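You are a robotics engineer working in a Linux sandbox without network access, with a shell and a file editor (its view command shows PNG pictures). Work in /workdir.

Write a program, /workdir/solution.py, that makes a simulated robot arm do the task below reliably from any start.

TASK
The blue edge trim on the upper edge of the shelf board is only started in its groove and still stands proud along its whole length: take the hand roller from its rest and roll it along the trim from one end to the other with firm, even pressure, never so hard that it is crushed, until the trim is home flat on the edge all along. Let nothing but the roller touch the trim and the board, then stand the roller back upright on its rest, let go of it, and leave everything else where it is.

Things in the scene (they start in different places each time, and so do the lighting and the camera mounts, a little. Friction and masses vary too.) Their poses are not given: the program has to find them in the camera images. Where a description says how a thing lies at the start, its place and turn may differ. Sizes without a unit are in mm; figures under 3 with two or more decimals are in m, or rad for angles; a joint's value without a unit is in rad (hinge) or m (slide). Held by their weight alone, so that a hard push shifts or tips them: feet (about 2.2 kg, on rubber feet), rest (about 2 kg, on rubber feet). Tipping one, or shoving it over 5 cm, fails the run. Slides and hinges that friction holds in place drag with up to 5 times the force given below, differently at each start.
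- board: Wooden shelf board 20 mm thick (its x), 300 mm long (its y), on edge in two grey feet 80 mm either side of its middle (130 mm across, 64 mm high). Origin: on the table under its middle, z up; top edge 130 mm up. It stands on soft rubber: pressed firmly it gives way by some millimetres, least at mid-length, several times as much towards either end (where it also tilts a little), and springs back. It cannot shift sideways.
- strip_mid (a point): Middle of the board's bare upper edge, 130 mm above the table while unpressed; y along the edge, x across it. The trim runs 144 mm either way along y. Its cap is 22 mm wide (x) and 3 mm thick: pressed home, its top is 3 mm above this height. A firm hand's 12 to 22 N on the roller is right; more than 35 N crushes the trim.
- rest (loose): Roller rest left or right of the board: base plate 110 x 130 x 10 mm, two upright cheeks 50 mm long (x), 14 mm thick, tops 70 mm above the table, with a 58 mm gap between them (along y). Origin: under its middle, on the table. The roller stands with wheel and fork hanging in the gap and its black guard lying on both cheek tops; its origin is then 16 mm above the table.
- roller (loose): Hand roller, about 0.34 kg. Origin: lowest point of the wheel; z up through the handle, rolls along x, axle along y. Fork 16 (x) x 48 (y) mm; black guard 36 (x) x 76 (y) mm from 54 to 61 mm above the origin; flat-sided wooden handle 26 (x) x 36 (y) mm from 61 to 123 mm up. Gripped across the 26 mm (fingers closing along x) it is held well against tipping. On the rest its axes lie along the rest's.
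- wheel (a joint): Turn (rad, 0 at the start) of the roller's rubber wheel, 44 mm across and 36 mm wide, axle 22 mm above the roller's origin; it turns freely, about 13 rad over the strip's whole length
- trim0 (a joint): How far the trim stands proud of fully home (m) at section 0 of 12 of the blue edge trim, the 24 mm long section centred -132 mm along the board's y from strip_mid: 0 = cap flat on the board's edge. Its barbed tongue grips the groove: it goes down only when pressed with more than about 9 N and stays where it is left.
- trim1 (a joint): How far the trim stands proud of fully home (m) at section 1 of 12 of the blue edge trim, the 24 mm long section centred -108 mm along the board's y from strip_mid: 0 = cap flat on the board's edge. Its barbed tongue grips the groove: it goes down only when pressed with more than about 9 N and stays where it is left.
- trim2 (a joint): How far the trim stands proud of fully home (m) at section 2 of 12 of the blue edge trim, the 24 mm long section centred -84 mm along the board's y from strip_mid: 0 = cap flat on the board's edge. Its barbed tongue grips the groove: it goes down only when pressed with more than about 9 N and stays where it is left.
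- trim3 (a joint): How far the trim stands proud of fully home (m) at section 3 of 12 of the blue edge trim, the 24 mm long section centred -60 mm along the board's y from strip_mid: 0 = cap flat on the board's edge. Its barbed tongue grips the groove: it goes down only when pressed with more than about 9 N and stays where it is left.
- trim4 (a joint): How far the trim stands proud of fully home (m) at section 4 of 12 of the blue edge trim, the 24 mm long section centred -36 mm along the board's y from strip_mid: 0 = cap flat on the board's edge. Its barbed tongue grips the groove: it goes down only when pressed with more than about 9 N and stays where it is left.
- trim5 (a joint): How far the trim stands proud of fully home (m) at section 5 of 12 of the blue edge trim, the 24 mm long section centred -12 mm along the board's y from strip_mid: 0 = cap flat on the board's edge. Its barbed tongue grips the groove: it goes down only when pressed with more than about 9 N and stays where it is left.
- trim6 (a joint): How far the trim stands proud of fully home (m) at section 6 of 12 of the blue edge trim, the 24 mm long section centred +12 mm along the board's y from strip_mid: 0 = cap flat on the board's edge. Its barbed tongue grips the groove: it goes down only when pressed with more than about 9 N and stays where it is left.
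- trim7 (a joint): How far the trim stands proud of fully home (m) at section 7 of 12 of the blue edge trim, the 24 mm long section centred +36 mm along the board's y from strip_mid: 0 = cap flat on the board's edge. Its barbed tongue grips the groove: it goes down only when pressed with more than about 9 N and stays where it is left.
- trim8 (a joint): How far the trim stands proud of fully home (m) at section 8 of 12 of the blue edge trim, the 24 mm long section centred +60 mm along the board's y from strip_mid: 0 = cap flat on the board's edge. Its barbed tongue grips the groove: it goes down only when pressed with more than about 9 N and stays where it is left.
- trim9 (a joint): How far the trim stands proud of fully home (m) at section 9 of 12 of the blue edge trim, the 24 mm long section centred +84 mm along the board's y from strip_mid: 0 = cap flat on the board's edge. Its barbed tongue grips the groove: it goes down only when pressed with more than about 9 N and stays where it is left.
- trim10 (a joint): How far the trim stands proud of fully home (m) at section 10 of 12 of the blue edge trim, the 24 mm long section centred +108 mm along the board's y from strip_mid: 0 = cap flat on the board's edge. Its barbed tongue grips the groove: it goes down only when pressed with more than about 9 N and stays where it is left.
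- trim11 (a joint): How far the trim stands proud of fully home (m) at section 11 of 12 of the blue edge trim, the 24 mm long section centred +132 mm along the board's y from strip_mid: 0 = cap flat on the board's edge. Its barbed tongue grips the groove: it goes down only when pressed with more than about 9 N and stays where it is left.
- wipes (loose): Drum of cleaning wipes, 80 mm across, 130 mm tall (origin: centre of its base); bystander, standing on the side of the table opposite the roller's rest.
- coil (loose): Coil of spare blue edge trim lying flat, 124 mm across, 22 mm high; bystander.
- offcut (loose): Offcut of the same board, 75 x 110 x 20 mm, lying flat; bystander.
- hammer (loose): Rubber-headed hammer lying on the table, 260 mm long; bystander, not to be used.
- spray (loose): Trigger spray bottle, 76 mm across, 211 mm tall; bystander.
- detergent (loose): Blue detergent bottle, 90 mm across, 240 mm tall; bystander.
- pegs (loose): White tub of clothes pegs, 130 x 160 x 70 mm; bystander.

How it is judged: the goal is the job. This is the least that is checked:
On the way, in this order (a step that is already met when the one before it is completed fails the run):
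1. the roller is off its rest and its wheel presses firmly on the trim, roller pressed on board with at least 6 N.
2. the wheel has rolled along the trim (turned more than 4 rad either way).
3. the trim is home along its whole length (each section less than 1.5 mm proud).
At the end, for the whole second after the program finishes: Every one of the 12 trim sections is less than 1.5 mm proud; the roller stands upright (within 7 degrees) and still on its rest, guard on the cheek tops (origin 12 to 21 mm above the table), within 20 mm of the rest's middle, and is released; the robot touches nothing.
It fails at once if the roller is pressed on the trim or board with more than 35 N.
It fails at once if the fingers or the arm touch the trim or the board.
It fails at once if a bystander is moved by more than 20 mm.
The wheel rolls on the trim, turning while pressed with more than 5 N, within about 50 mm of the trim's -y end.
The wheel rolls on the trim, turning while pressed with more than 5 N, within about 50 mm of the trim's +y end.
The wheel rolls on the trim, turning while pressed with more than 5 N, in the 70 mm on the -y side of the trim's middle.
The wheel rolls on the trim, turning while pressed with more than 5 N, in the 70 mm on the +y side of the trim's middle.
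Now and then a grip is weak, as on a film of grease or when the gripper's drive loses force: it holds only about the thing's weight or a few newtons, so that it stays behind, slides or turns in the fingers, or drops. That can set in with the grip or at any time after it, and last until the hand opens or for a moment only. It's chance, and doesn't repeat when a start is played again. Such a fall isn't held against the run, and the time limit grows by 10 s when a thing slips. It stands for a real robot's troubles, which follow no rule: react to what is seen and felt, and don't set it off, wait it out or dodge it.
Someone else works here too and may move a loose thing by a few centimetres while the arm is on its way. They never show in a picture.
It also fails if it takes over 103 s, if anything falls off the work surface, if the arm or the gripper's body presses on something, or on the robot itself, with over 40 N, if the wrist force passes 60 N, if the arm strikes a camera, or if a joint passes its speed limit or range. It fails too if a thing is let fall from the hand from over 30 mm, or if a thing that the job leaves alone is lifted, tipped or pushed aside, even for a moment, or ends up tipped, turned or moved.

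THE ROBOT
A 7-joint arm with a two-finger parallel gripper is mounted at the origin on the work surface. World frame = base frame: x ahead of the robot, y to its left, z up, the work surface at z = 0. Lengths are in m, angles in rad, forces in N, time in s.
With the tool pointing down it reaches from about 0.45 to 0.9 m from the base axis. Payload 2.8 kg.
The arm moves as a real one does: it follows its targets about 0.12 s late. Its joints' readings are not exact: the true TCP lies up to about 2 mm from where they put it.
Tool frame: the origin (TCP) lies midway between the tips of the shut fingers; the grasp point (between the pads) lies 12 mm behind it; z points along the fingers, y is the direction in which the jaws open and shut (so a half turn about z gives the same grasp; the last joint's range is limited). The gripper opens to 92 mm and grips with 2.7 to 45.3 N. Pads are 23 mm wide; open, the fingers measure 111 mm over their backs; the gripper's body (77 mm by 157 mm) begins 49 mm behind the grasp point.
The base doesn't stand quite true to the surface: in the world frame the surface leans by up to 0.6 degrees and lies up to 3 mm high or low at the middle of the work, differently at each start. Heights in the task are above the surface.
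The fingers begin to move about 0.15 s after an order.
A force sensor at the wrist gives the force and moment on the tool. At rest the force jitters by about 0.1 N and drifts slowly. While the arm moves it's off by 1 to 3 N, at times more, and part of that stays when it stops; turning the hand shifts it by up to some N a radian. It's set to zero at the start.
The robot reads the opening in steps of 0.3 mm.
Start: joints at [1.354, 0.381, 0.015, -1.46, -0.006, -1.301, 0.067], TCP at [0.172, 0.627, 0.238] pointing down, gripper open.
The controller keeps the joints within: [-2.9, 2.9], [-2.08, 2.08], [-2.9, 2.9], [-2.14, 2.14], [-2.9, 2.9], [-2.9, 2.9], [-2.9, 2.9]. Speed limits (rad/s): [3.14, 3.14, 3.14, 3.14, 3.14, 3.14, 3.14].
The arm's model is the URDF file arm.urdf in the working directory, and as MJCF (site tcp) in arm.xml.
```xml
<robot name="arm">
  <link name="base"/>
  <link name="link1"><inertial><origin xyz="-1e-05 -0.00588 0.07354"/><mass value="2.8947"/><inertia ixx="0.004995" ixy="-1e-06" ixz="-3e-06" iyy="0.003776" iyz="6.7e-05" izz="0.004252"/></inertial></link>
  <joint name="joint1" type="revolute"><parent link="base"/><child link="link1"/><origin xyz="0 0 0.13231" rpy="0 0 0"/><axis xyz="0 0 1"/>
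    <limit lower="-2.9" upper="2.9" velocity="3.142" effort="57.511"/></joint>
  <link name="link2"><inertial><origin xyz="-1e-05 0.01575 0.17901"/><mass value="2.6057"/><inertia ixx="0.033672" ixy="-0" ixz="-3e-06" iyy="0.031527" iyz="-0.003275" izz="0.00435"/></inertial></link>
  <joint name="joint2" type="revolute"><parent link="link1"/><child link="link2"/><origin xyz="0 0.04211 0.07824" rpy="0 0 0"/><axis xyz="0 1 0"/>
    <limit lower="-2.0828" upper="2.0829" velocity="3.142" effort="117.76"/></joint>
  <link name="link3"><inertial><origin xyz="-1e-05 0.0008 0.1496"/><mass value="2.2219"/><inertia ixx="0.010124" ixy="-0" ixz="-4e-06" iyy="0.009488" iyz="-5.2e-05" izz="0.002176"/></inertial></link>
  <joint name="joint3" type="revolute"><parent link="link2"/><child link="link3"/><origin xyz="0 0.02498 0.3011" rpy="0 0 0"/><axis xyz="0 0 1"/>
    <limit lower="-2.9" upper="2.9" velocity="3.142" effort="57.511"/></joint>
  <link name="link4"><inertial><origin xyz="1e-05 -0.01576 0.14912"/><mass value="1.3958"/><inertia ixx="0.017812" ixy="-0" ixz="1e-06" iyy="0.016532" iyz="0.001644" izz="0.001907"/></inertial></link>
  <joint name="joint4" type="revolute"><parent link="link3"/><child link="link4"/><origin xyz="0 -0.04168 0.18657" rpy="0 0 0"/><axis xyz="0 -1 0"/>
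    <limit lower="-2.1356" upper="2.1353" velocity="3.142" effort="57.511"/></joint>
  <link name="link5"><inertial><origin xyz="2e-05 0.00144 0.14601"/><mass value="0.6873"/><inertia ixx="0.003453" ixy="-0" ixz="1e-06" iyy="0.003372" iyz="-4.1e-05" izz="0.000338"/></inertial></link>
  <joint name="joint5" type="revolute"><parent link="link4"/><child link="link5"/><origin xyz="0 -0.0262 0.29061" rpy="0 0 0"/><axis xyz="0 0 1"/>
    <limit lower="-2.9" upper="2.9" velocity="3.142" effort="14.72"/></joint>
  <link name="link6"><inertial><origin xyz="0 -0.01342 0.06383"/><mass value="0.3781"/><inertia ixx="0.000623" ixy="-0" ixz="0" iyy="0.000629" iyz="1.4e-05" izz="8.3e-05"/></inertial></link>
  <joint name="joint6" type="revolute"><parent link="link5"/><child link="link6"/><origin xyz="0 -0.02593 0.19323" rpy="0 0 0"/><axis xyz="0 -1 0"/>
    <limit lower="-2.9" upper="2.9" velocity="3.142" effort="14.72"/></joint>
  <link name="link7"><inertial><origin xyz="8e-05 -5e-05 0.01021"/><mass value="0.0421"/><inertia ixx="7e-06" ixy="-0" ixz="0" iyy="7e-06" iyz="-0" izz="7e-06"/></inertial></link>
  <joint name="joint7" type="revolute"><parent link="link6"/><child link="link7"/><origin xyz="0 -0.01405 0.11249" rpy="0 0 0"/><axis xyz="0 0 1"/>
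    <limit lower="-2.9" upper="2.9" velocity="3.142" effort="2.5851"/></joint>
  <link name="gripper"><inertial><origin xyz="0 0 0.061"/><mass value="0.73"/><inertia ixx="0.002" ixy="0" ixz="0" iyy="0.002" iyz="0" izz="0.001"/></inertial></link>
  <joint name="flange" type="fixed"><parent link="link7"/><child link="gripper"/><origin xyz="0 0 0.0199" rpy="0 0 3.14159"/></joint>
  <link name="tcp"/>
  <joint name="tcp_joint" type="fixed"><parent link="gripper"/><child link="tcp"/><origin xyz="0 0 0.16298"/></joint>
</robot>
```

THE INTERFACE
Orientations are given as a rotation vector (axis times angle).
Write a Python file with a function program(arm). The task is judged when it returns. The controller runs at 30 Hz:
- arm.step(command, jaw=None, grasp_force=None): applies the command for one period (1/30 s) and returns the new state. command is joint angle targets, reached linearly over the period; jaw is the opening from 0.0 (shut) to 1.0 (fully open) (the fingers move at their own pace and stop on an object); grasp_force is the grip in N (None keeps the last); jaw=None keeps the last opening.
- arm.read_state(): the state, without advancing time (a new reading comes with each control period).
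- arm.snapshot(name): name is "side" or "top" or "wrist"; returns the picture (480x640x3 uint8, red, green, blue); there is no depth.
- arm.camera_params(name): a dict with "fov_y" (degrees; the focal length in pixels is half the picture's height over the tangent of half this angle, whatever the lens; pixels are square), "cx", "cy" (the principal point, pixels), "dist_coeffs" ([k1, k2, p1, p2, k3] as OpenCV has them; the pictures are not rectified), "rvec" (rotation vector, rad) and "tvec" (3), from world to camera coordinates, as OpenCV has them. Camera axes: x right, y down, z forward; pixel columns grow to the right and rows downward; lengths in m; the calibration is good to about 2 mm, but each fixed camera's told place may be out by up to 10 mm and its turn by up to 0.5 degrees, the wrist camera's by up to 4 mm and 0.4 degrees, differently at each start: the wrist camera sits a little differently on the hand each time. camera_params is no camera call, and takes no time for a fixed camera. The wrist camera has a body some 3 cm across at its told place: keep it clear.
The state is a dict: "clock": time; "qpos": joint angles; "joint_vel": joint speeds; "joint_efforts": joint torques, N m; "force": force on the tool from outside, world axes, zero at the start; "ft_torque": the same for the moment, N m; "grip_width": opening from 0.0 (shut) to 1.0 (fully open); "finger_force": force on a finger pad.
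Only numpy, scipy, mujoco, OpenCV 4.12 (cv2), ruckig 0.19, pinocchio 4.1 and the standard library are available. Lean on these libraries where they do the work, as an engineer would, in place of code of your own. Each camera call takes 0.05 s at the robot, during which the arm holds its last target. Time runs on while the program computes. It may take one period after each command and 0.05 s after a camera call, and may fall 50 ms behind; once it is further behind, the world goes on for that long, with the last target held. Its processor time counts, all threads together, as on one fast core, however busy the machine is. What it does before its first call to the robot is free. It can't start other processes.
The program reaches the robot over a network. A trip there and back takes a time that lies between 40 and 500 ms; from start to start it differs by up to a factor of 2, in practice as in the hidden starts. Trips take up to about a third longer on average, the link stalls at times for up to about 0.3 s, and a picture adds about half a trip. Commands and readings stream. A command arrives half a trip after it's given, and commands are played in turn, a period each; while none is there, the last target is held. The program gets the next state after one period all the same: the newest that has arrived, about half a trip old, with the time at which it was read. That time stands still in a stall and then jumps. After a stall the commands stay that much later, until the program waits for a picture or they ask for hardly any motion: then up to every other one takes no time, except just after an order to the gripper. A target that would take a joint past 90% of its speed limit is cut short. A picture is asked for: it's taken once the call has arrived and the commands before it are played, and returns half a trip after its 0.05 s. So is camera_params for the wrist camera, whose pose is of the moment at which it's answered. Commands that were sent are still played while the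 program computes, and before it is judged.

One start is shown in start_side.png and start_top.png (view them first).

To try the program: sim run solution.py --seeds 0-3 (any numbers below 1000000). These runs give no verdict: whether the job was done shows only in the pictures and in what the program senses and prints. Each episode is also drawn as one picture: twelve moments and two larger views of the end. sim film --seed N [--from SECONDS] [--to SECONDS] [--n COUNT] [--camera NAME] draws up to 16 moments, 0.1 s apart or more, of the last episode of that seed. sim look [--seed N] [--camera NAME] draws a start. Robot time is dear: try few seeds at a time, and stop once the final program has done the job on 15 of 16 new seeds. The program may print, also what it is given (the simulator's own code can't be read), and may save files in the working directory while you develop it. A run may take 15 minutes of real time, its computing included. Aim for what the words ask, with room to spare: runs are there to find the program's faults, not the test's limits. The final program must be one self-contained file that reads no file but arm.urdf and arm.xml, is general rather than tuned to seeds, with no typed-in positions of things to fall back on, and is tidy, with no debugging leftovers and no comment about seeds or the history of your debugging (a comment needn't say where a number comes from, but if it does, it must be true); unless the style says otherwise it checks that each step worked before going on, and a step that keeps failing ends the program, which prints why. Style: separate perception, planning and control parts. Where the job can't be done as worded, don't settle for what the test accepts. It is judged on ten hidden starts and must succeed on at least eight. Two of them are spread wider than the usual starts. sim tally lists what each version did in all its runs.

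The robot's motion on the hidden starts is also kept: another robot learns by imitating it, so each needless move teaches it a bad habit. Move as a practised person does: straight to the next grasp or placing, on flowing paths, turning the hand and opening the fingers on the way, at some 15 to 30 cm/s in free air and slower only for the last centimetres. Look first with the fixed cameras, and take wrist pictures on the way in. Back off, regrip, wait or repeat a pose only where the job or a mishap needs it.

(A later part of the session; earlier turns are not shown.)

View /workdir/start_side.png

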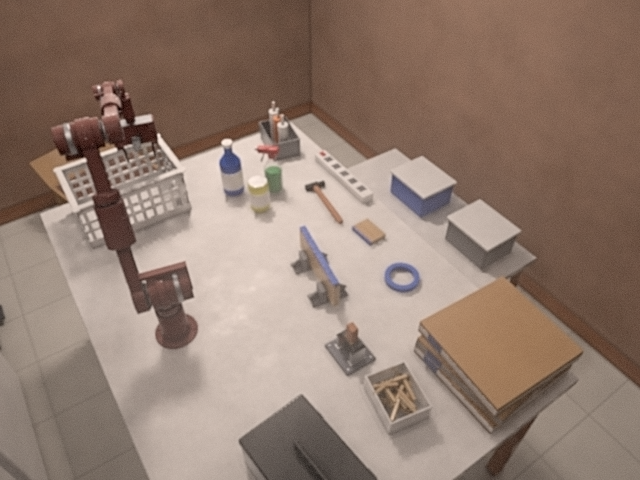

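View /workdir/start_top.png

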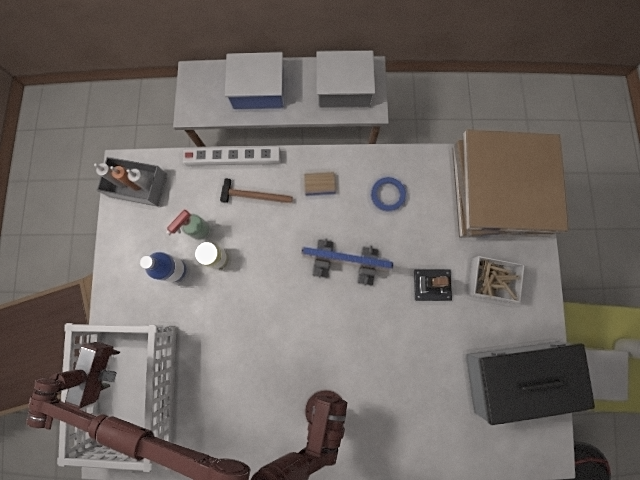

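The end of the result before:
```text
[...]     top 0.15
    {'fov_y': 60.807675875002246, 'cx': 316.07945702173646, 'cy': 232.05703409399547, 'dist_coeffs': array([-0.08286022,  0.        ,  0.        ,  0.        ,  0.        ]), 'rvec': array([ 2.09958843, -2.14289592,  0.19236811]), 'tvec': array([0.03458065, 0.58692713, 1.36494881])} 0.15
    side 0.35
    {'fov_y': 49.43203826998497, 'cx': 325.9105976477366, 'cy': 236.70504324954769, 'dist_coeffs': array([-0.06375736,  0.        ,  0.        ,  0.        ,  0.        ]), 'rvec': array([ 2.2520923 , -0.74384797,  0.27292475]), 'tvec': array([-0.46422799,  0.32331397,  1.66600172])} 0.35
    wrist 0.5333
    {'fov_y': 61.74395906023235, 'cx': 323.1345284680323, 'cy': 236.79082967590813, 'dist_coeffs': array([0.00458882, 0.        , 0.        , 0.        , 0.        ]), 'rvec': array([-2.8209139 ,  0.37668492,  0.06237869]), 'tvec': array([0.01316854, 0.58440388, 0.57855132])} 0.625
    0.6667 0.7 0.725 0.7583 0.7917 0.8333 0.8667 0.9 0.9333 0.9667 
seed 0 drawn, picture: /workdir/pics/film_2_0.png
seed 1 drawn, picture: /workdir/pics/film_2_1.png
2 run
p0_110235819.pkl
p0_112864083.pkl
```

```bash
cd /workdir; cat > k.py <<'E'
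import numpy as np, mujoco, pickle, glob, cv2
from scipy.spatial.transform import Rotation as Ro
np.set_printoptions(precision=4,suppress=True)
m=mujoco.MjModel.from_xml_path('arm.xml'); d=mujoco.MjData(m)
for f in glob.glob('d/p0*'):
    D=pickle.load(open(f,'rb'))
    d.qpos[:]=D['s']['qpos']; mujoco.mj_kinematics(m,d)
    p=d.site_xpos[0];R=d.site_xmat[0].reshape(3,3); print(p,R); print(d.xpos)
    for n in('top','side','wrist'):
        c=D[n+'_p']; Rc=Ro.from_rotvec(c['rvec']).as_matrix(); pc=-Rc.T@c['tvec']; print(n,pc)
    print(R.T@(pc-p)); print(R.T@Rc.T)
E
python3 k.py; python3 -c "
import cv2,numpy as np
a=cv2.imread('start_top.png')[220:320,285:475];b=cv2.imread('start_side.png')[215:385,270:400]
a=cv2.resize(a,None,fx=6,fy=6,interpolation=cv2.INTER_CUBIC);b=cv2.resize(b,(459,600),interpolation=cv2.INTER_CUBIC)
cv2.imwrite('m.png',np.hstack([a,b]))"
```

View /workdir/m.png

View /workdir/pics/film_2_0.png

```text
[0.1689 0.6285 0.2382] [[ 0.2625  0.9649 -0.0031]
 [ 0.9649 -0.2625  0.0031]
 [ 0.0022 -0.0038 -1.    ]]
[[ 0.      0.      0.    ]
 [ 0.      0.      0.1323]
 [-0.0411  0.009   0.2106]
 [-0.0417  0.1237  0.4901]
 [ 0.0139  0.1832  0.663 ]
 [ 0.0942  0.4528  0.5853]
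 [ 0.156   0.6303  0.5337]
 [ 0.1694  0.6279  0.4211]
 [ 0.1694  0.628   0.4012]]
top [0.3246 0.0177 1.4502]
side [-0.1512 -1.0643  1.3928]
wrist [0.1804 0.706  0.3814]
[ 0.0781 -0.0098 -0.143 ]
[[-0.0005 -0.9552 -0.2959]
 [ 1.     -0.0004 -0.0004]
 [ 0.0003 -0.2959  0.9552]]
[0.1707 0.628  0.2382] [[ 0.2653  0.9642 -0.0031]
 [ 0.9642 -0.2653  0.0032]
 [ 0.0022 -0.0038 -1.    ]]
[[ 0.      0.      0.    ]
 [ 0.      0.      0.1323]
 [-0.0411  0.0091  0.2106]
 [-0.0414  0.1238  0.4901]
 [ 0.0145  0.1832  0.663 ]
 [ 0.0956  0.4525  0.5853]
 [ 0.1578  0.6299  0.5337]
 [ 0.1713  0.6274  0.4211]
 [ 0.1712  0.6275  0.4012]]
top [ 0.3353 -0.0032  1.433 ]
side [-0.1622 -1.0866  1.3681]
wrist [0.1825 0.7054 0.3814]
[ 0.0781 -0.0097 -0.143 ]
[[-0.0006 -0.9552 -0.2958]
 [ 1.     -0.0005 -0.0004]
 [ 0.0002 -0.2958  0.9552]]
```

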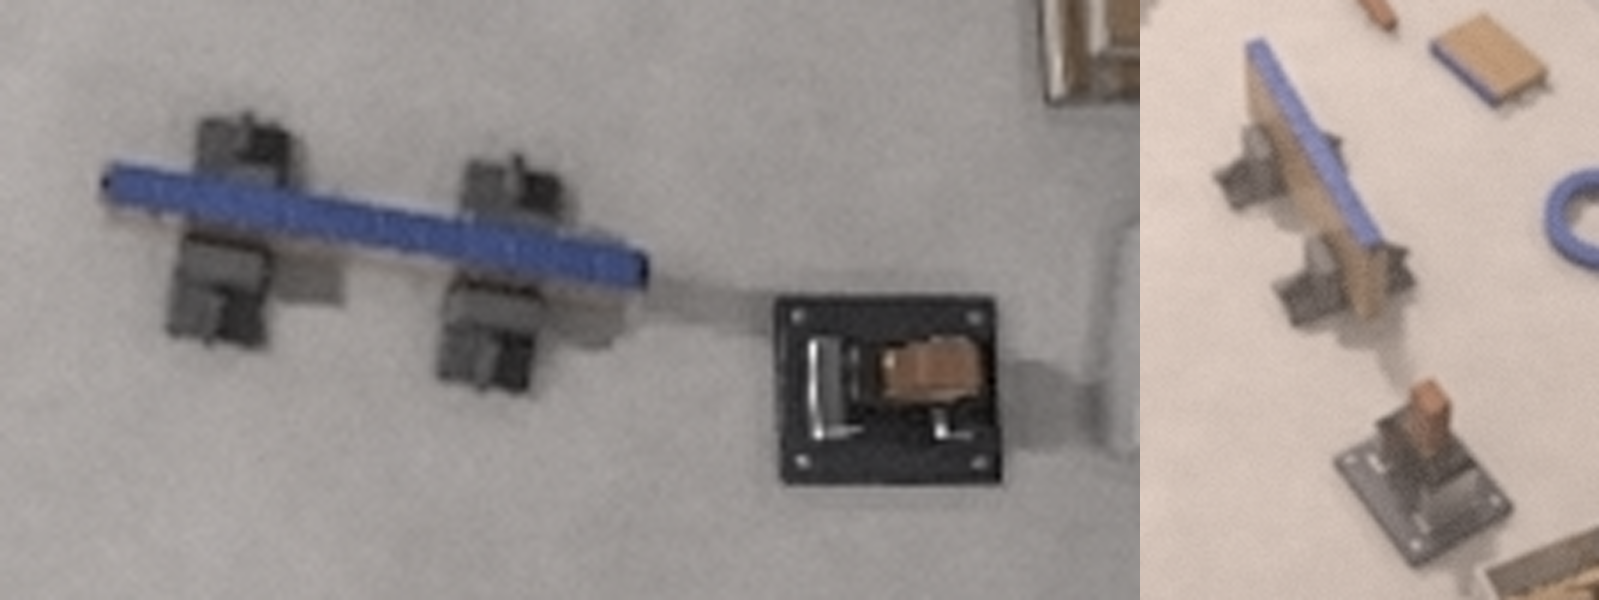

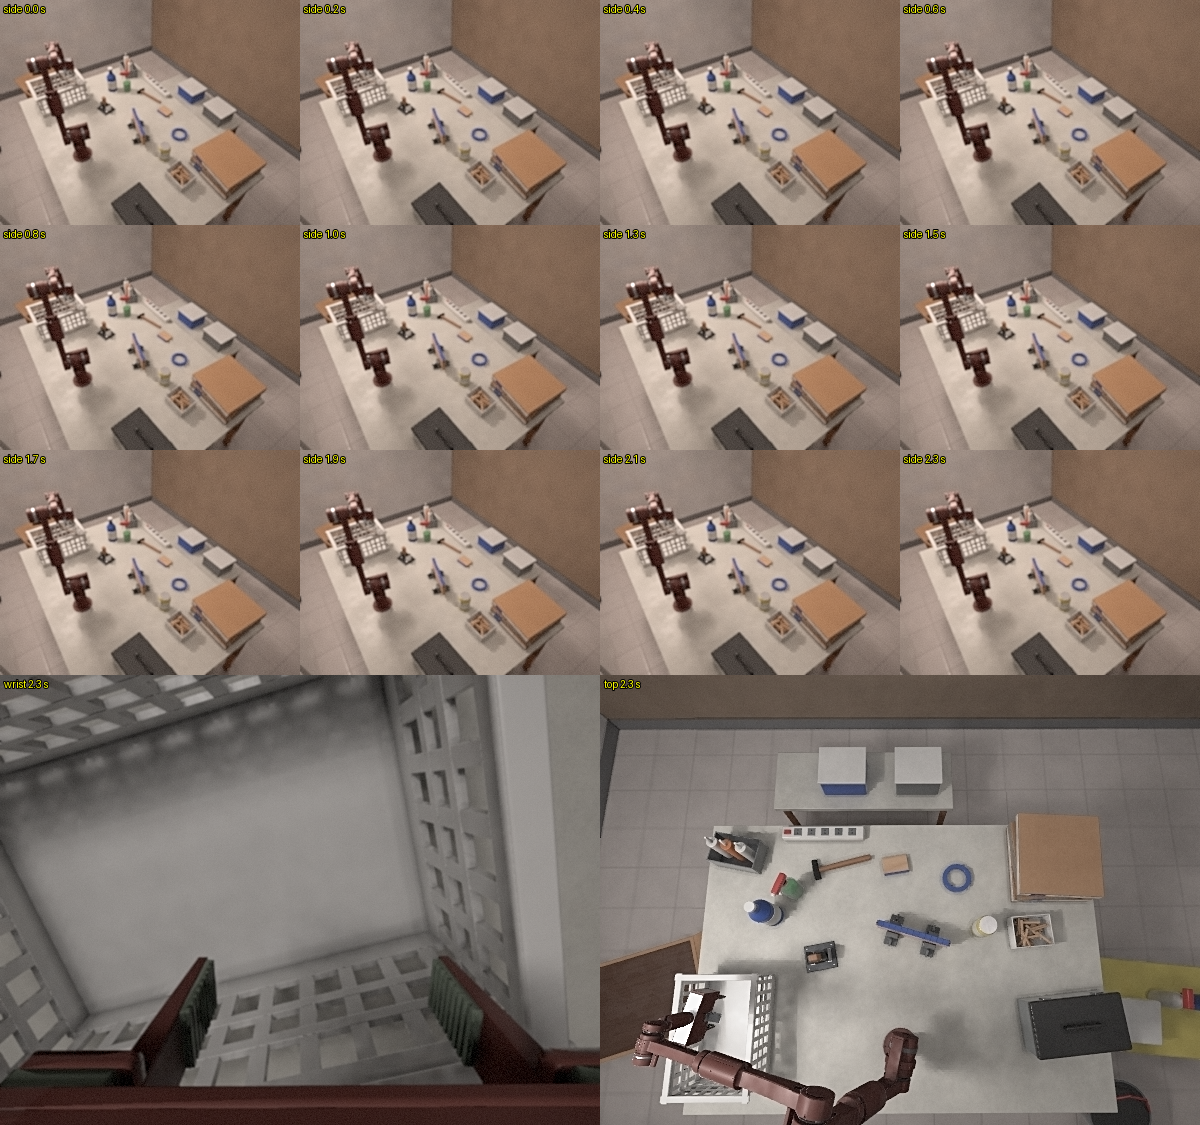

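```bash
cd /workdir; cat > base.py <<'E'
import cv2
import mujoco
import numpy as np
from scipy.ndimage import gaussian_filter1d
from scipy.optimize import least_squares
from scipy.spatial.transform import Rotation, Slerp

cv2.setNumThreads(1)
DT = 1 / 30
UP = np.array([0.0, 0.0, 1.0])
TRIM_HALF, TRIM_WIDTH, TRIM_TOP = 0.144, 0.022, 0.133
PLATE_HALF, PLATE_TOP = np.array([0.055, 0.065]), 0.010
WORK_AREA = (0.20, 0.95, -0.62, 0.62)

class Failure(Exception):
    pass

def heading(yaw):
    return np.array([np.cos(yaw), np.sin(yaw), 0.0])

def wrap(angle, period=2 * np.pi):
    return (angle + period / 2) % period - period / 2

def pointing_down(yaw):
    return np.column_stack([heading(yaw), heading(yaw - np.pi / 2), -UP])

class View:
    def __init__(self, image, params, rotation=None, position=None):
        self.image = image.astype(np.float32)
        self.focal = image.shape[0] / 2 / np.tan(np.radians(params["fov_y"]) / 2)
        self.centre = np.array([params["cx"], params["cy"]])
        self.distortion = np.asarray(params["dist_coeffs"], float)
        if rotation is None:
            rotation, position = camera_pose(params)
        self.rotation, self.position = rotation, position

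    def project(self, points):
        local = (np.asarray(points) - self.position) @ self.rotation
        depth = np.maximum(local[..., 2], 1e-3)
        x, y = local[..., 0] / depth, local[..., 1] / depth
        k1, k2, p1, p2, k3 = self.distortion
        r2 = np.minimum(x * x + y * y, 2.0)
        radial = 1 + r2 * (k1 + r2 * (k2 + r2 * k3))
        u = x * radial + 2 * p1 * x * y + p2 * (r2 + 2 * x * x)
        v = y * radial + 2 * p2 * x * y + p1 * (r2 + 2 * y * y)
        return np.stack([u, v], -1) * self.focal + self.centre

    def colours(self, points):
        pixels = self.project(points).astype(np.float32)
        return cv2.remap(self.image, pixels, None, cv2.INTER_LINEAR, borderValue=(np.nan,) * 3)

def camera_pose(params):
    rotation = Rotation.from_rotvec(params["rvec"]).as_matrix().T
    return rotation, -rotation @ np.asarray(params["tvec"])

def level_grid(area, height, pitch):
    x, y = np.meshgrid(np.arange(area[0], area[1], pitch), np.arange(area[2], area[3], pitch), indexing="ij")
    return np.stack([x, y, np.full_like(x, height)], -1)

def blueness(rgb):
    return (rgb[..., 2] - rgb[..., 0]) / (rgb[..., 2] + rgb[..., 0] + 20)

def brightness(rgb):
    return np.log(rgb.mean(-1) + 10)

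def find_trim(view):
    pitch = 0.003
    grid = level_grid(WORK_AREA, TRIM_TOP + 0.004, pitch)
    blue = blueness(view.colours(grid))
    mask = blue - np.nanmedian(blue) > 0.14
    count, labels, stats, _ = cv2.connectedComponentsWithStats(mask.astype(np.uint8))
    best = None
    for label in range(1, count):
        if stats[label, cv2.CC_STAT_AREA] * pitch ** 2 < TRIM_HALF * TRIM_WIDTH:
            continue
        points = grid[labels == label]
        bands = []
        for yaw in np.radians(np.arange(0, 180, 2)):
            across = points @ heading(yaw + np.pi / 2)
            ordered = np.sort(across)
            held = np.searchsorted(ordered, ordered + TRIM_WIDTH + pitch) - np.arange(len(ordered))
            bands.append((held.max(), yaw, ordered[held.argmax()]))
        _, yaw, low = max(bands)
        across = points @ heading(yaw + np.pi / 2) - low
        band = points[(across > -pitch) & (across < TRIM_WIDTH + 2 * pitch)]
        centre = band.mean(0)
        axis = np.linalg.svd(band - centre, full_matrices=False)[2][0]
        ends = np.percentile((band - centre) @ axis, [1, 99])
        misfit = abs(ends[1] - ends[0] - 2 * TRIM_HALF)
        if misfit < 0.06 and (best is None or misfit < best[0]):
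            best = misfit, centre + axis * ends.mean(), np.arctan2(axis[1], axis[0])
    return None if best is None else np.array([*best[1][:2], best[2]])

def plate_outline(count=14):
    along = np.linspace(-0.85, 0.85, count)
    points, normals = [], []
    for axis in (0, 1):
        for sign in (-1, 1):
            side = np.zeros((count, 3)); side[:, axis] = sign * PLATE_HALF[axis]; side[:, 1 - axis] = along * PLATE_HALF[1 - axis]; side[:,2]=PLATE_TOP
            points.append(side); normals.append(np.tile(sign * np.eye(3)[axis], (count, 1)))
    return np.vstack(points), np.vstack(normals)

def turn(yaw):
    return np.column_stack([heading(yaw), heading(yaw + np.pi / 2), UP])

def match_plate(view, near, reach, yaws, pitch=0.002):
    margin = int(0.095 / pitch); half = reach + margin * pitch
    grid = level_grid((near[0] - half, near[0] + half, near[1] - half, near[1] + half), PLATE_TOP, pitch)
    light = brightness(view.colours(grid))
    rows, cols = light.shape[0] - 2 * margin, light.shape[1] - 2 * margin
    windows = np.lib.stride_tricks.sliding_window_view(light, (rows, cols))
    points, normals = plate_outline()
    best = (-np.inf, None)
    for yaw in yaws:
        inner, outer = (np.rint((points + s * normals) @ turn(yaw).T / pitch).astype(int) + margin for s in (-0.004, 0.004))
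        step = windows[outer[:, 0], outer[:, 1]] - windows[inner[:, 0], inner[:, 1]]
        score = np.nan_to_num(np.clip(step / 0.5, -1, 1)).mean(0)
        i, j = np.unravel_index(score.argmax(), score.shape)
        if score[i, j] > best[0]:
            best = score[i, j], np.array([*grid[i + margin, j + margin, :2], yaw])
    return best

def find_rest(view):
    pitch = 0.005
    grid = level_grid(WORK_AREA, PLATE_TOP, pitch)
    light = np.log(view.colours(grid).min(-1) + 10)
    dark = (light < np.nanmedian(light) - 0.5).astype(np.float32)
    radius = np.hypot(*np.mgrid[-22:23, -22:23]) * pitch
    disc, ring = radius < 0.055, (radius > 0.088) & (radius < 0.11)
    blob = cv2.filter2D(dark, -1, disc / disc.sum() - ring / ring.sum())
    found = []
    for _ in range(3):
        i, j = np.unravel_index(blob.argmax(), blob.shape)
        score, pose = match_plate(view, grid[i, j], 0.021, np.radians(np.arange(-90, 90, 4)), 0.003)
        found.append((score + blob[i, j], score, blob[i,j], *pose))
        blob[np.linalg.norm(grid - grid[i, j], axis=-1) < 0.1] = -1
    return sorted(found)[::-1]
E
for s in $(seq 12 39); do sim look --seed $s --camera top >/dev/null; done
cat > t1.py <<'E'
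from base import *
import pickle,glob,time
np.set_printoptions(precision=3,suppress=True,linewidth=200)
P=pickle.load(open(glob.glob('d/p0*')[0],'rb'))['top_p']
for s,i in enumerate([1,2,3,4,5,6]+list(range(9,43))):
    v=View(cv2.imread(f'pics/look_{i}.png')[...,::-1],P); t=time.time()
    a=find_trim(v); r=find_rest(v); a[2]=wrap(a[2]-np.pi/2,np.pi)
    print(s,a,np.array(r[0]),np.array(r[1][:3]),round(time.time()-t,2))
E
python3 t1.py
```

```text
0 [ 0.441 -0.029 -0.308] [1.56  0.835 0.725 0.355 0.365 0.175] [0.934 0.34  0.595] 0.09
1 [0.53  0.014 0.269] [ 1.94   0.993  0.947  0.45   0.271 -0.035] [0.978 0.372 0.606] 0.08
2 [ 0.493 -0.075 -0.283] [ 1.882  0.986  0.896  0.429  0.297 -0.384] [1.166 0.402 0.764] 0.08
3 [ 0.441 -0.113  0.005] [ 1.935  1.     0.935  0.431  0.237 -0.314] [1.3   0.358 0.942] 0.09
4 [ 0.551  0.005 -0.285] [ 1.904  0.999  0.905  0.474  0.341 -0.314] [1.153 0.427 0.727] 0.07
5 [ 0.613  0.044 -0.139] [ 1.936  1.     0.936  0.467 -0.329 -0.384] [1.053 0.415 0.638] 0.08
6 [ 0.476 -0.007 -0.105] [ 1.722  0.963  0.76   0.425 -0.314 -0.175] [0.778 0.314 0.464] 0.07
7 [ 0.665  0.06  -0.206] [1.938 1.    0.938 0.609 0.351 0.175] [1.197 0.388 0.81 ] 0.07
8 [0.419 0.061 0.127] [ 1.891  1.     0.891  0.365 -0.332 -0.175] [1.095 0.273 0.822] 0.08
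9 [ 0.631 -0.     0.169] [ 1.871  0.996  0.875  0.537 -0.286  0.314] [1.161 0.607 0.554] 0.08
10 [ 0.609 -0.026 -0.263] [1.779 0.947 0.833 0.507 0.375 0.244] [0.959 0.358 0.601] 0.07
11 [ 0.427 -0.112 -0.296] [ 1.889  0.999  0.89   0.342 -0.424 -0.314] [1.071 0.379 0.692] 0.08
12 [ 0.615  0.073 -0.224] [ 1.815  0.976  0.839  0.597  0.377 -0.314] [1.215 0.364 0.851] 0.07
13 [ 0.452  0.034 -0.153] [ 1.141  0.513  0.628  0.46  -0.567  0.175] [1.026 0.408 0.618] 0.07
14 [ 0.535 -0.001  0.174] [ 1.963  1.     0.963  0.428 -0.312  0.105] [1.209 0.354 0.855] 0.07
15 [ 0.491 -0.019 -0.309] [ 1.736  0.95   0.785  0.388 -0.403 -0.175] [1.14  0.235 0.905] 0.07
16 [ 0.445 -0.079 -0.093] [1.887 0.997 0.891 0.323 0.275 0.314] [1.154 0.241 0.913] 0.08
17 [ 0.501 -0.162 -0.118] [ 1.854  0.956  0.899  0.36  -0.455  0.035] [0.992 0.369 0.623] 0.07
18 [ 0.588  0.044 -0.293] [ 1.818  0.994  0.824  0.537 -0.31   0.035] [1.173 0.565 0.607] 0.08
19 [ 0.63   0.083 -0.286] [1.122 0.37  0.751 0.606 0.008 0.733] [1.092 0.341 0.752] 0.07
20 [ 0.537 -0.013 -0.009] [ 1.545  0.88   0.666  0.461 -0.356  0.384] [0.968 0.332 0.636] 0.08
21 [ 0.428 -0.058 -0.252] [ 1.968  1.     0.968  0.336 -0.376 -0.314] [1.078 0.289 0.789] 0.07
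22 [ 0.522 -0.045  0.081] [ 1.937  0.983  0.954  0.443 -0.323  0.244] [1.269 0.428 0.841] 0.07
23 [ 0.674  0.044 -0.279] [ 1.835  0.991  0.844  0.611  0.364 -0.244] [1.092 0.268 0.824] 0.07
24 [ 0.555 -0.08  -0.041] [ 1.63   0.894  0.735  0.524  0.288 -0.384] [1.284 0.378 0.906] 0.07
25 [ 0.453 -0.098 -0.074] [1.786 0.942 0.844 0.368 0.278 0.244] [1.003 0.279 0.723] 0.07
26 [0.547 0.055 0.086] [ 1.788  0.99   0.798  0.48  -0.238 -0.314] [0.857 0.306 0.55 ] 0.07
27 [ 0.688 -0.055 -0.15 ] [ 1.919  0.993  0.927  0.591  0.331 -0.244] [1.12  0.364 0.756] 0.07
28 [ 0.56   0.157 -0.308] [1.879 0.975 0.904 0.463 0.46  0.314] [1.031 0.315 0.716] 0.07
29 [ 0.45  -0.007 -0.137] [ 1.916  0.996  0.92   0.368  0.315 -0.105] [1.248 0.389 0.858] 0.08
30 [ 0.519 -0.033  0.063] [ 1.866  0.986  0.88   0.483 -0.345 -0.314] [1.115 0.391 0.724] 0.07
31 [ 0.603  0.067 -0.061] [ 1.895  0.989  0.906  0.542  0.453 -0.314] [0.841 0.253 0.589] 0.07
32 [ 0.476 -0.007 -0.104] [ 1.903  0.991  0.912  0.44  -0.327  0.105] [1.432 0.59  0.842] 0.07
33 [ 0.641  0.058 -0.189] [1.82  0.969 0.852 0.555 0.397 0.035] [1.062 0.267 0.794] 0.07
34 [0.51  0.003 0.049] [ 1.533  0.854  0.678  0.455 -0.352  0.314] [0.983 0.255 0.728] 0.07
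35 [0.409 0.081 0.266] [ 1.707  0.928  0.779  0.307 -0.278  0.314] [0.767 0.251 0.516] 0.07
36 [ 0.465 -0.044 -0.094] [1.891 0.928 0.964 0.401 0.298 0.244] [0.993 0.254 0.738] 0.07
37 [0.641 0.085 0.133] [ 1.713  0.928  0.785  0.51   0.383 -0.314] [1.092 0.399 0.693] 0.07
38 [ 0.54  -0.146  0.04 ] [ 1.638  0.829  0.809  0.483 -0.47  -0.035] [1.126 0.228 0.897] 0.07
39 [ 0.468 -0.09  -0.127] [ 1.836  0.97   0.866  0.393 -0.406 -0.244] [1.253 0.408 0.845] 0.08
```

```bash
cd /workdir; python3 -c "
import cv2,numpy as np
I=[cv2.imread(f'pics/look_{s+3}.png')[170:350,130:540] for s in [13,19,20,34,38,24]]
I=[cv2.resize(i,None,fx=2,fy=2,interpolation=cv2.INTER_CUBIC) for i in I]
cv2.imwrite('m.png',np.vstack([np.hstack(I[k:k+2]) for k in (0,2,4)]))"
```

View /workdir/m.png

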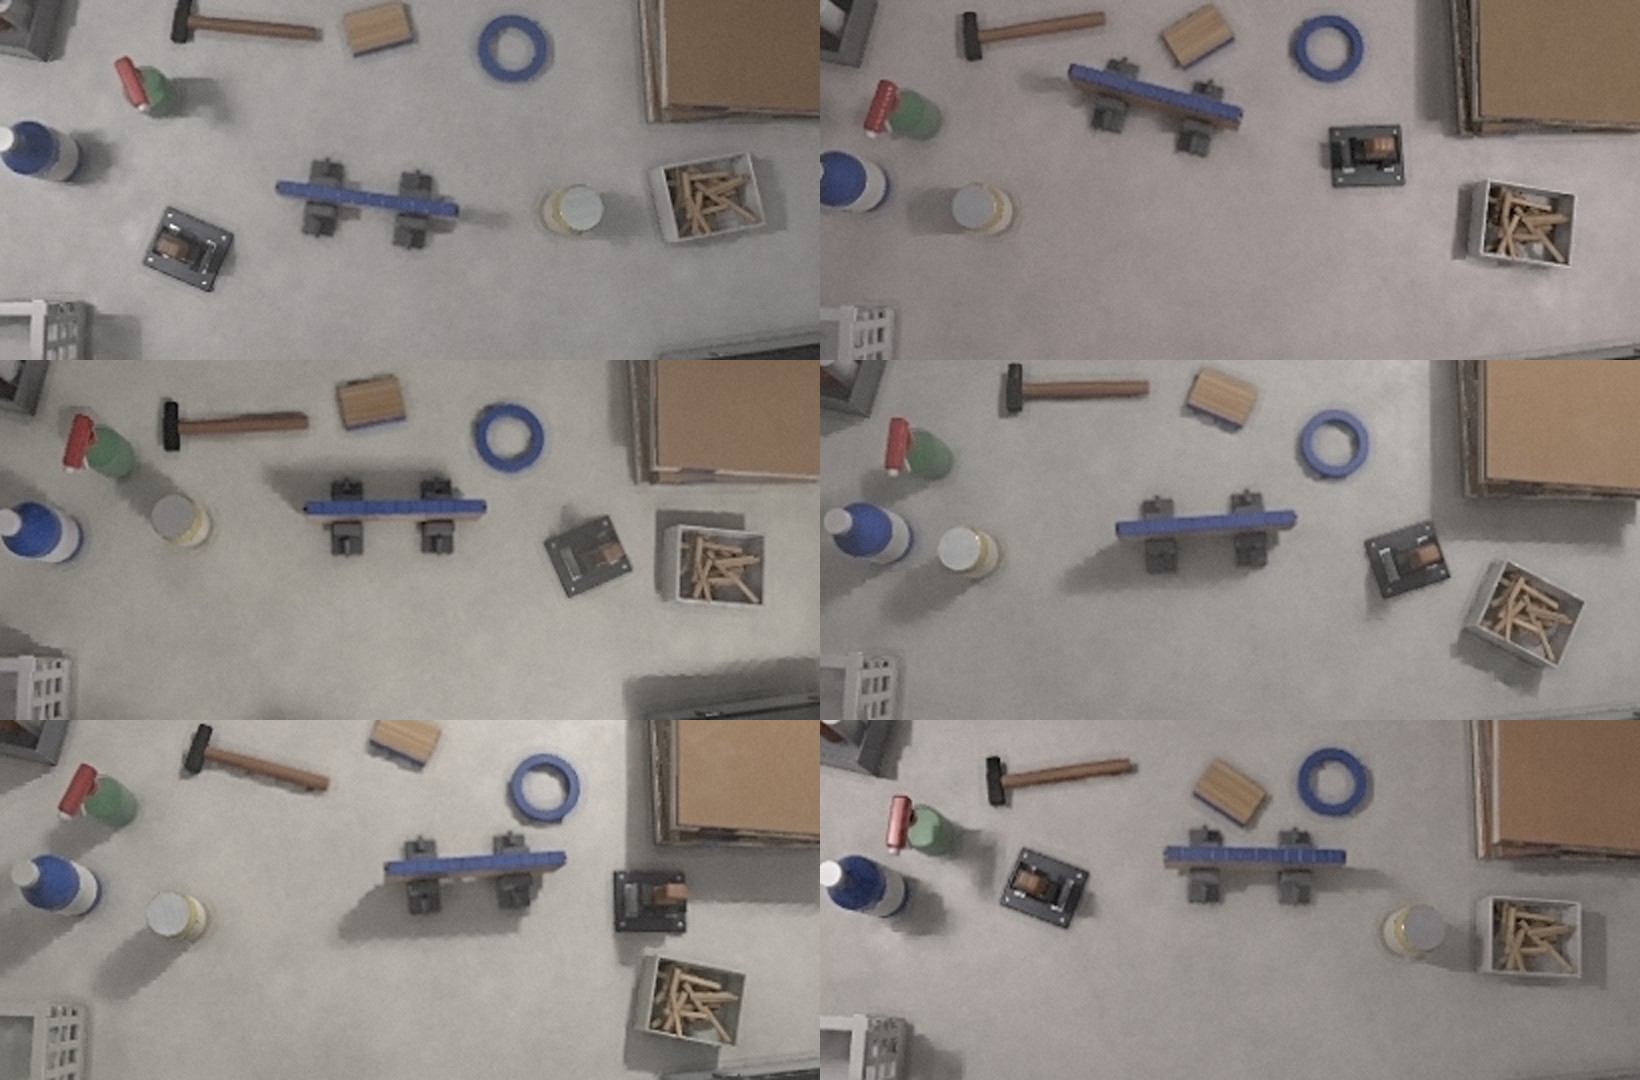

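```bash
cd /workdir; python3 - <<'E'
s=open('base.py').read()
s=s[:s.index('def match_plate')]+'''
def match_plate(view, area, yaws, pitch):
    margin, gap = int(0.09 / pitch), 0.004 / pitch
    grid = level_grid(np.add(area, np.array([-1, 1, -1, 1]) * margin * pitch), PLATE_TOP, pitch)
    light = brightness(view.colours(grid))
    grid = grid[margin:-margin, margin:-margin]
    rows, cols = grid.shape[:2]
    def shifted(offset):
        shift = np.float32([[1, 0, -offset[1]], [0, 1, -offset[0]]])
        return cv2.warpAffine(light, shift, light.shape[::-1], borderMode=cv2.BORDER_REPLICATE)
    points, normals = plate_outline()
    scores = np.zeros((len(yaws), rows, cols), np.float32)
    for score, yaw in zip(scores, yaws):
        axes = turn(yaw).T
        steps = [cv2.patchNaNs(np.clip((shifted(gap * a) - shifted(-gap * a)) / 0.3, -1, 1), 0) for a in axes[:2]]
        cells = np.rint(points @ axes / pitch).astype(int) + margin
        for (i, j, _), normal in zip(cells, normals):
            step = steps[int(normal[1] != 0)][i:i + rows, j:j + cols]
            (np.add if normal.sum() > 0 else np.subtract)(score, step, out=score)
    k, i, j = np.unravel_index(scores.argmax(), scores.shape)
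    return scores[k, i, j] / len(points), np.array([*grid[i, j, :2], yaws[k]])

def find_rest(view):
    return match_plate(view, WORK_AREA, np.radians(np.arange(-90, 90, 4)), 0.004)

class Kinematics:
    def __init__(self):
        self.model = mujoco.MjModel.from_xml_path("arm.xml")
        self.data = mujoco.MjData(self.model)
        self.site = self.model.site("tcp").id
    def forward(self, joints):
        self.data.qpos[:] = joints
        mujoco.mj_kinematics(self.model, self.data)
        return self.data.site_xpos[self.site].copy(), self.data.site_xmat[self.site].reshape(3, 3).copy()
    def inverse(self, position, rotation, joints, relax=0.0):
        joints = joints.copy(); jacobian = np.zeros((6, 7))
        joints[2] -= relax*joints[2]
        for _ in range(20):
            p, r = self.forward(joints)
            error = np.r_[position - p, cv2.Rodrigues(rotation @ r.T)[0].ravel()]
            if np.abs(error).max() < 1e-6:
                return joints
            mujoco.mj_comPos(self.model, self.data)
            mujoco.mj_jacSite(self.model, self.data, jacobian[:3], jacobian[3:], self.site)
            jacobian[:,2]=0
            joints += jacobian.T @ np.linalg.solve(jacobian @ jacobian.T + 1e-6 * np.eye(6), error)
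        return joints
'''
open('base.py','w').write(s)
E
cat > t1.py <<'E'
from base import *
import pickle,glob,time
np.set_printoptions(precision=3,suppress=True,linewidth=200)
P=pickle.load(open(glob.glob('d/p0*')[0],'rb'))['top_p']
for s,i in enumerate([1,2,3,4,5,6]+list(range(9,43))):
    v=View(cv2.imread(f'pics/look_{i}.png')[...,::-1],P); t=time.time()
    r=find_rest(v)
    print(s,round(float(r[0]),2),r[1],round(time.time()-t,2),end=' | ' if s%3<2 else '\n')
K=Kinematics();q0=np.array([1.354, 0.381, 0.015, -1.46, -0.006, -1.301, 0.067]);print()
for r in (.3,.34,.38,.42,.5,.7,.8):
  for z in (.08,.2,.3):
    q=q0
    for a in np.linspace(0,1,20): q=K.inverse(np.array([.17,.63,.24])*(1-a)+a*np.array([r,0,z]),pointing_down(1.3),q)
    print(r,z,q)
E
python3 t1.py
```

```text
0 0.87 [0.356 0.364 0.175] 0.37 | 1 1.0 [ 0.448  0.272 -0.035] 0.19 | 2 0.99 [ 0.428  0.3   -0.384] 0.17
3 1.0 [ 0.432  0.236 -0.314] 0.16 | 4 1.0 [ 0.472  0.34  -0.314] 0.16 | 5 1.0 [ 0.464 -0.328 -0.384] 0.16
6 1.0 [ 0.424 -0.316 -0.175] 0.17 | 7 1.0 [0.608 0.352 0.175] 0.16 | 8 1.0 [ 0.364 -0.332 -0.175] 0.16
9 1.0 [ 0.536 -0.284  0.314] 0.16 | 10 1.0 [0.508 0.376 0.244] 0.16 | 11 1.0 [ 0.34  -0.424 -0.314] 0.16
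12 1.0 [ 0.596  0.376 -0.314] 0.16 | 13 0.9 [ 0.38   0.352 -0.384] 0.16 | 14 1.0 [ 0.428 -0.312  0.105] 0.16
15 1.0 [ 0.388 -0.404 -0.175] 0.16 | 16 0.99 [0.32  0.276 0.314] 0.16 | 17 0.99 [ 0.36  -0.456  0.035] 0.16
18 1.0 [ 0.536 -0.312  0.035] 0.16 | 19 1.0 [ 0.532 -0.284  0.035] 0.16 | 20 0.98 [ 0.46  -0.356  0.384] 0.16
21 1.0 [ 0.336 -0.376 -0.314] 0.16 | 22 0.99 [ 0.44  -0.324  0.244] 0.16 | 23 1.0 [ 0.612  0.364 -0.244] 0.16
24 0.96 [ 0.524  0.288 -0.384] 0.16 | 25 1.0 [0.368 0.276 0.244] 0.16 | 26 1.0 [ 0.48  -0.236 -0.314] 0.16
27 1.0 [ 0.592  0.332 -0.244] 0.16 | 28 1.0 [0.464 0.46  0.314] 0.16 | 29 1.0 [ 0.368  0.316 -0.105] 0.16
30 0.97 [ 0.484 -0.344 -0.314] 0.16 | 31 0.98 [ 0.544  0.452 -0.314] 0.16 | 32 1.0 [ 0.44  -0.328  0.175] 0.16
33 1.0 [0.556 0.396 0.035] 0.16 | 34 0.97 [ 0.452 -0.352  0.244] 0.16 | 35 0.95 [ 0.308 -0.28   0.314] 0.15
36 0.99 [0.4   0.296 0.244] 0.16 | 37 0.98 [ 0.512  0.384 -0.314] 0.17 | 38 0.91 [ 0.484 -0.468 -0.035] 0.18
39 1.0 [ 0.392 -0.408 -0.244] 0.17 | 
0.3 0.08 [ 0.12  -0.14   0.015 -2.429  0.003 -0.853 -1.167]
0.3 0.2 [ 0.118 -0.32   0.015 -2.268  0.005 -1.193 -1.17 ]
0.3 0.3 [ 0.115 -0.384  0.015 -2.095  0.006 -1.43  -1.172]
0.34 0.08 [ 0.105 -0.05   0.015 -2.35   0.001 -0.842 -1.181]
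0.34 0.2 [ 0.103 -0.223  0.015 -2.2    0.004 -1.165 -1.184]
0.34 0.3 [ 0.101 -0.291  0.015 -2.033  0.004 -1.399 -1.185]
0.38 0.08 [ 0.093  0.033  0.015 -2.267 -0.001 -0.841 -1.192]
0.38 0.2 [ 0.091 -0.132  0.015 -2.126  0.002 -1.148 -1.195]
0.38 0.3 [ 0.09  -0.202  0.015 -1.966  0.003 -1.377 -1.196]
0.42 0.08 [ 0.083  0.111  0.015 -2.182 -0.002 -0.849 -1.201]
0.42 0.2 [ 0.082 -0.046  0.015 -2.048  0.001 -1.139 -1.204]
0.42 0.3 [ 0.081 -0.116  0.015 -1.894  0.002 -1.363 -1.205]
0.5 0.08 [ 0.068  0.255  0.015 -2.003 -0.005 -0.884 -1.214]
0.5 0.2 [ 0.068  0.116  0.015 -1.88  -0.002 -1.146 -1.217]
0.5 0.3 [ 0.067  0.05   0.015 -1.734 -0.001 -1.358 -1.218]
0.7 0.08 [ 0.048  0.601  0.015 -1.481 -0.01  -1.059 -1.235]
0.7 0.2 [ 0.048  0.503  0.015 -1.365 -0.008 -1.273 -1.237]
0.7 0.3 [ 0.049  0.46   0.015 -1.217 -0.007 -1.464 -1.237]
0.8 0.08 [ 0.043  0.793  0.015 -1.151 -0.011 -1.197 -1.243]
0.8 0.2 [ 0.043  0.719  0.015 -1.022 -0.01  -1.401 -1.244]
0.8 0.3 [ 0.044  0.7    0.015 -0.844 -0.01  -1.597 -1.245]
```

```bash
cd /workdir; cat > t2.py <<'E'
from base import *
np.set_printoptions(precision=3,suppress=True,linewidth=200)
K=Kinematics();q0=np.array([1.354, 0.381, 0.015, -1.46, -0.006, -1.301, 0.067]);print()
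for r,z in ((.42,.08),(.39,.08),(.35,.19)):
  for q3 in (-1.2,-.8,-.4,0,.4,.8,1.2):
    q=q0.copy()
    for a in np.linspace(0,1,30):
        q[2]=q3*a;q=K.inverse(np.array([.17,.63,.24])*(1-a)+a*np.array([r,0,z]),pointing_down(1.3),q)
    print(r,z,q)
E
python3 t2.py
```

```text

0.42 0.08 [ 1.055  0.656 -1.2   -2.011  0.74  -1.003 -1.816]
0.42 0.08 [ 0.824  0.328 -0.8   -2.064  0.308 -0.869 -1.451]
0.42 0.08 [ 0.475  0.188 -0.4   -2.12   0.097 -0.85  -1.283]
0.42 0.08 [ 0.097  0.113  0.    -2.18  -0.    -0.849 -1.203]
0.42 0.08 [-0.28   0.061  0.4   -2.238 -0.032 -0.847 -1.16 ]
0.42 0.08 [-0.649  0.016  0.8   -2.288 -0.016 -0.843 -1.139]
0.42 0.08 [-1.014 -0.038  1.2   -2.322  0.048 -0.835 -1.146]
0.39 0.08 [ 1.121  0.561 -1.2   -2.082  0.656 -0.949 -1.741]
0.39 0.08 [ 0.866  0.246 -0.8   -2.134  0.235 -0.848 -1.376]
0.39 0.08 [ 0.495  0.123 -0.4   -2.187  0.064 -0.842 -1.245]
0.39 0.08 [ 0.105  0.055  0.    -2.244 -0.    -0.842 -1.195]
0.39 0.08 [-0.281  0.002  0.4   -2.3   -0.001 -0.84  -1.181]
0.39 0.08 [-0.659 -0.056  0.8   -2.346  0.054 -0.835 -1.196]
0.39 0.08 [-1.039 -0.147  1.2   -2.375  0.186 -0.829 -1.269]
0.35 0.19 [ 374.866 -134.767   -1.2    -13.86  -301.229   24.521  -44.625]
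0.35 0.19 [ 1.068 -0.173 -0.8   -2.115 -0.135 -1.151 -0.969]
0.35 0.19 [ 0.576 -0.156 -0.4   -2.148 -0.067 -1.138 -1.092]
0.35 0.19 [ 0.117 -0.188  0.    -2.194 -0.    -1.135 -1.183]
0.35 0.19 [-0.334 -0.252  0.4   -2.241  0.107 -1.135 -1.29 ]
0.35 0.19 [-0.804 -0.38   0.8   -2.276  0.295 -1.153 -1.463]
0.35 0.19 [ 61.714  66.887   1.2   -16.569  77.105  73.333 133.304]
```

```bash
cd /workdir; sed -i 's/joints\[2\] -= relax\*joints\[2\]/joints[2] = -np.clip(12*(0.495-np.linalg.norm(position+0.085*UP)),0,.95)/' base.py
cat > rec.py <<'E'

import pickle as _pk
_program = program
class _Rec:
    def __init__(s, arm): s.arm=arm; s.L=[]; s.I=[]; s.P={}
    def step(s,c,jaw=None,grasp_force=None):
        st=s.arm.step(c,jaw=jaw,grasp_force=grasp_force); s.L.append((np.array(c),jaw,st)); return st
    def read_state(s): return s.arm.read_state()
    def snapshot(s,n):
        im=s.arm.snapshot(n); s.I.append((n,im,s.arm.read_state())); return im
    def camera_params(s,n):
        p=s.arm.camera_params(n); s.P.setdefault(n,[]).append((p,s.arm.read_state())); return p
def program(arm):
    r=_Rec(arm)
    try: _program(r)
    finally:
        name='d/r_%d.pkl'%(int(r.I[0][1].sum())%1000000); print('LOG',name)
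        _pk.dump((r.L,r.I,r.P),open(name,'wb'))
E
cat > p1.py <<'E'
def rounded(points, radius):
    out=[points[0]]
    for a,b,c in zip(points,points[1:],points[2:]):
        p=b+(a-b)*min(radius/np.linalg.norm(a-b),.5); q=b+(c-b)*min(radius/np.linalg.norm(c-b),.5)
        t=np.linspace(0,1,30)[:,None]; out+=list((1-t)**2*p+2*t*(1-t)*b+t*t*q)
    return np.array(out+[points[-1]])
def program(arm):
    K=Kinematics(); s=arm.read_state(); q=s['qpos'].copy(); pos,rot=K.forward(q)
    top=View(arm.snapshot('top'),arm.camera_params('top')); wp=arm.camera_params('wrist'); arm.camera_params('side')
    cr,cp=camera_pose(wp); mr,mp=rot.T@cr,rot.T@(cp-pos)
    trim=find_trim(top); rest=find_rest(top)[1]; print(trim,rest)
    yaw=np.arctan2(rot[1,0],rot[0,0])
    def cmd(p,y,**k):
        nonlocal q,pos,yaw,s
        q=K.inverse(p,pointing_down(y),q); pos,yaw=p.copy(),y; s=arm.step(q,**k)
    def go(pts,y,v=.25,span=(0,1)):
        P=rounded([pos]+[np.array(p) for p in pts],.06); S=np.r_[0,np.cumsum(np.linalg.norm(np.diff(P,axis=0),axis=1))]
        y0=yaw;n=int(max(1.5*S[-1]/v,abs(y-y0)*1.5,.5)/DT)
        for t in np.linspace(0,1,n):
            u=t*t*(3-2*t); w=np.clip((u-span[0])/(span[1]-span[0]),0,1); w=w*w*(3-2*w)
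            cmd(np.array([np.interp(u*S[-1],S,P[:,i]) for i in range(3)]),y0+(y-y0)*w)
    def hold(t,**k):
        for _ in range(int(t/DT)): cmd(pos,yaw,**k)
    def look():
        hold(.3); im=arm.snapshot('wrist'); arm.camera_params('wrist'); p,r=K.forward(arm.read_state()['qpos']); return View(im,wp,r@mr,p+r@mp)
    side=np.sign(rest[1]-trim[1])
    go([pos+[0,0,.07],[*rest[:2],.31],[*rest[:2],.18]],rest[2]+side*np.pi/2)
    v=look(); sc,rest=match_plate(v,(rest[0]-.05,rest[0]+.05,rest[1]-.05,rest[1]+.05),rest[2]+np.radians(np.arange(-10,10,1)),.001); print(sc,rest)
    go([[*rest[:2],.16],[*rest[:2],.085]],rest[2]+side*np.pi/2,.1,(0,.3)); look()
    hold(1.2,jaw=0,grasp_force=45); look()
    ax=heading(trim[2]); ax*=np.sign(ax[1])*side; mid=np.array([*trim[:2],0]); ry=np.arctan2(ax[1],ax[0])-side*np.pi/2
    st=mid+ax*.125
    go([[*rest[:2],.25],st+UP*.25,st+UP*.225],ry,span=(.3,.9)); look()
    f0=s['force'][2]
    while s['force'][2]-f0<14 and pos[2]>.175: cmd(pos-UP*.006*DT,yaw)
    hold(.5)
    for i in range(300):
        cmd(pos-ax*.025*DT+UP*(s['force'][2]-f0-16)*.0003*DT,yaw)
    look()
    go([pos*[1,1,0]+UP*.23],ry); look()
    go([mid+UP*.24],ry); look(); arm.snapshot('side')
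    go([[*rest[:2],.24],[*rest[:2],.17]],rest[2]+side*np.pi/2,span=(0,.8)); look()
    go([[*rest[:2],.086]],yaw,.05); hold(1,jaw=1); go([[*rest[:2],.18]],yaw); look()
E
cat base.py p1.py rec.py > probe1.py; sim run probe1.py --seeds 4-5
```

```text
seed 4: ran (38.87 s, 0.18 s of it while the program computed)
  peaks (forces smoothed over 0.04 s; joint_speed as a share of its limit): {'wrist_N': 18.27, 'joint_speed': 0.6}
  printed:
    [0.5548685  0.00266651 1.31299542] [ 0.468      0.336     -0.2443461]
    0.9241267 [ 0.47        0.337      -0.29670597]
    LOG d/r_801001.pkl
seed 5: ran (43.7 s, 0.17 s of it while the program computed)
  peaks (forces smoothed over 0.04 s; joint_speed as a share of its limit): {'wrist_N': 19.7, 'joint_speed': 0.65}
  printed:
    [0.60832176 0.02495632 1.43586776] [ 0.464      -0.348      -0.38397244]
    0.9411655 [ 0.468      -0.355      -0.41887902]
    LOG d/r_545900.pkl
seed 4 drawn, picture: /workdir/pics/film_4_4.png
seed 5 drawn, picture: /workdir/pics/film_4_5.png
2 run
```

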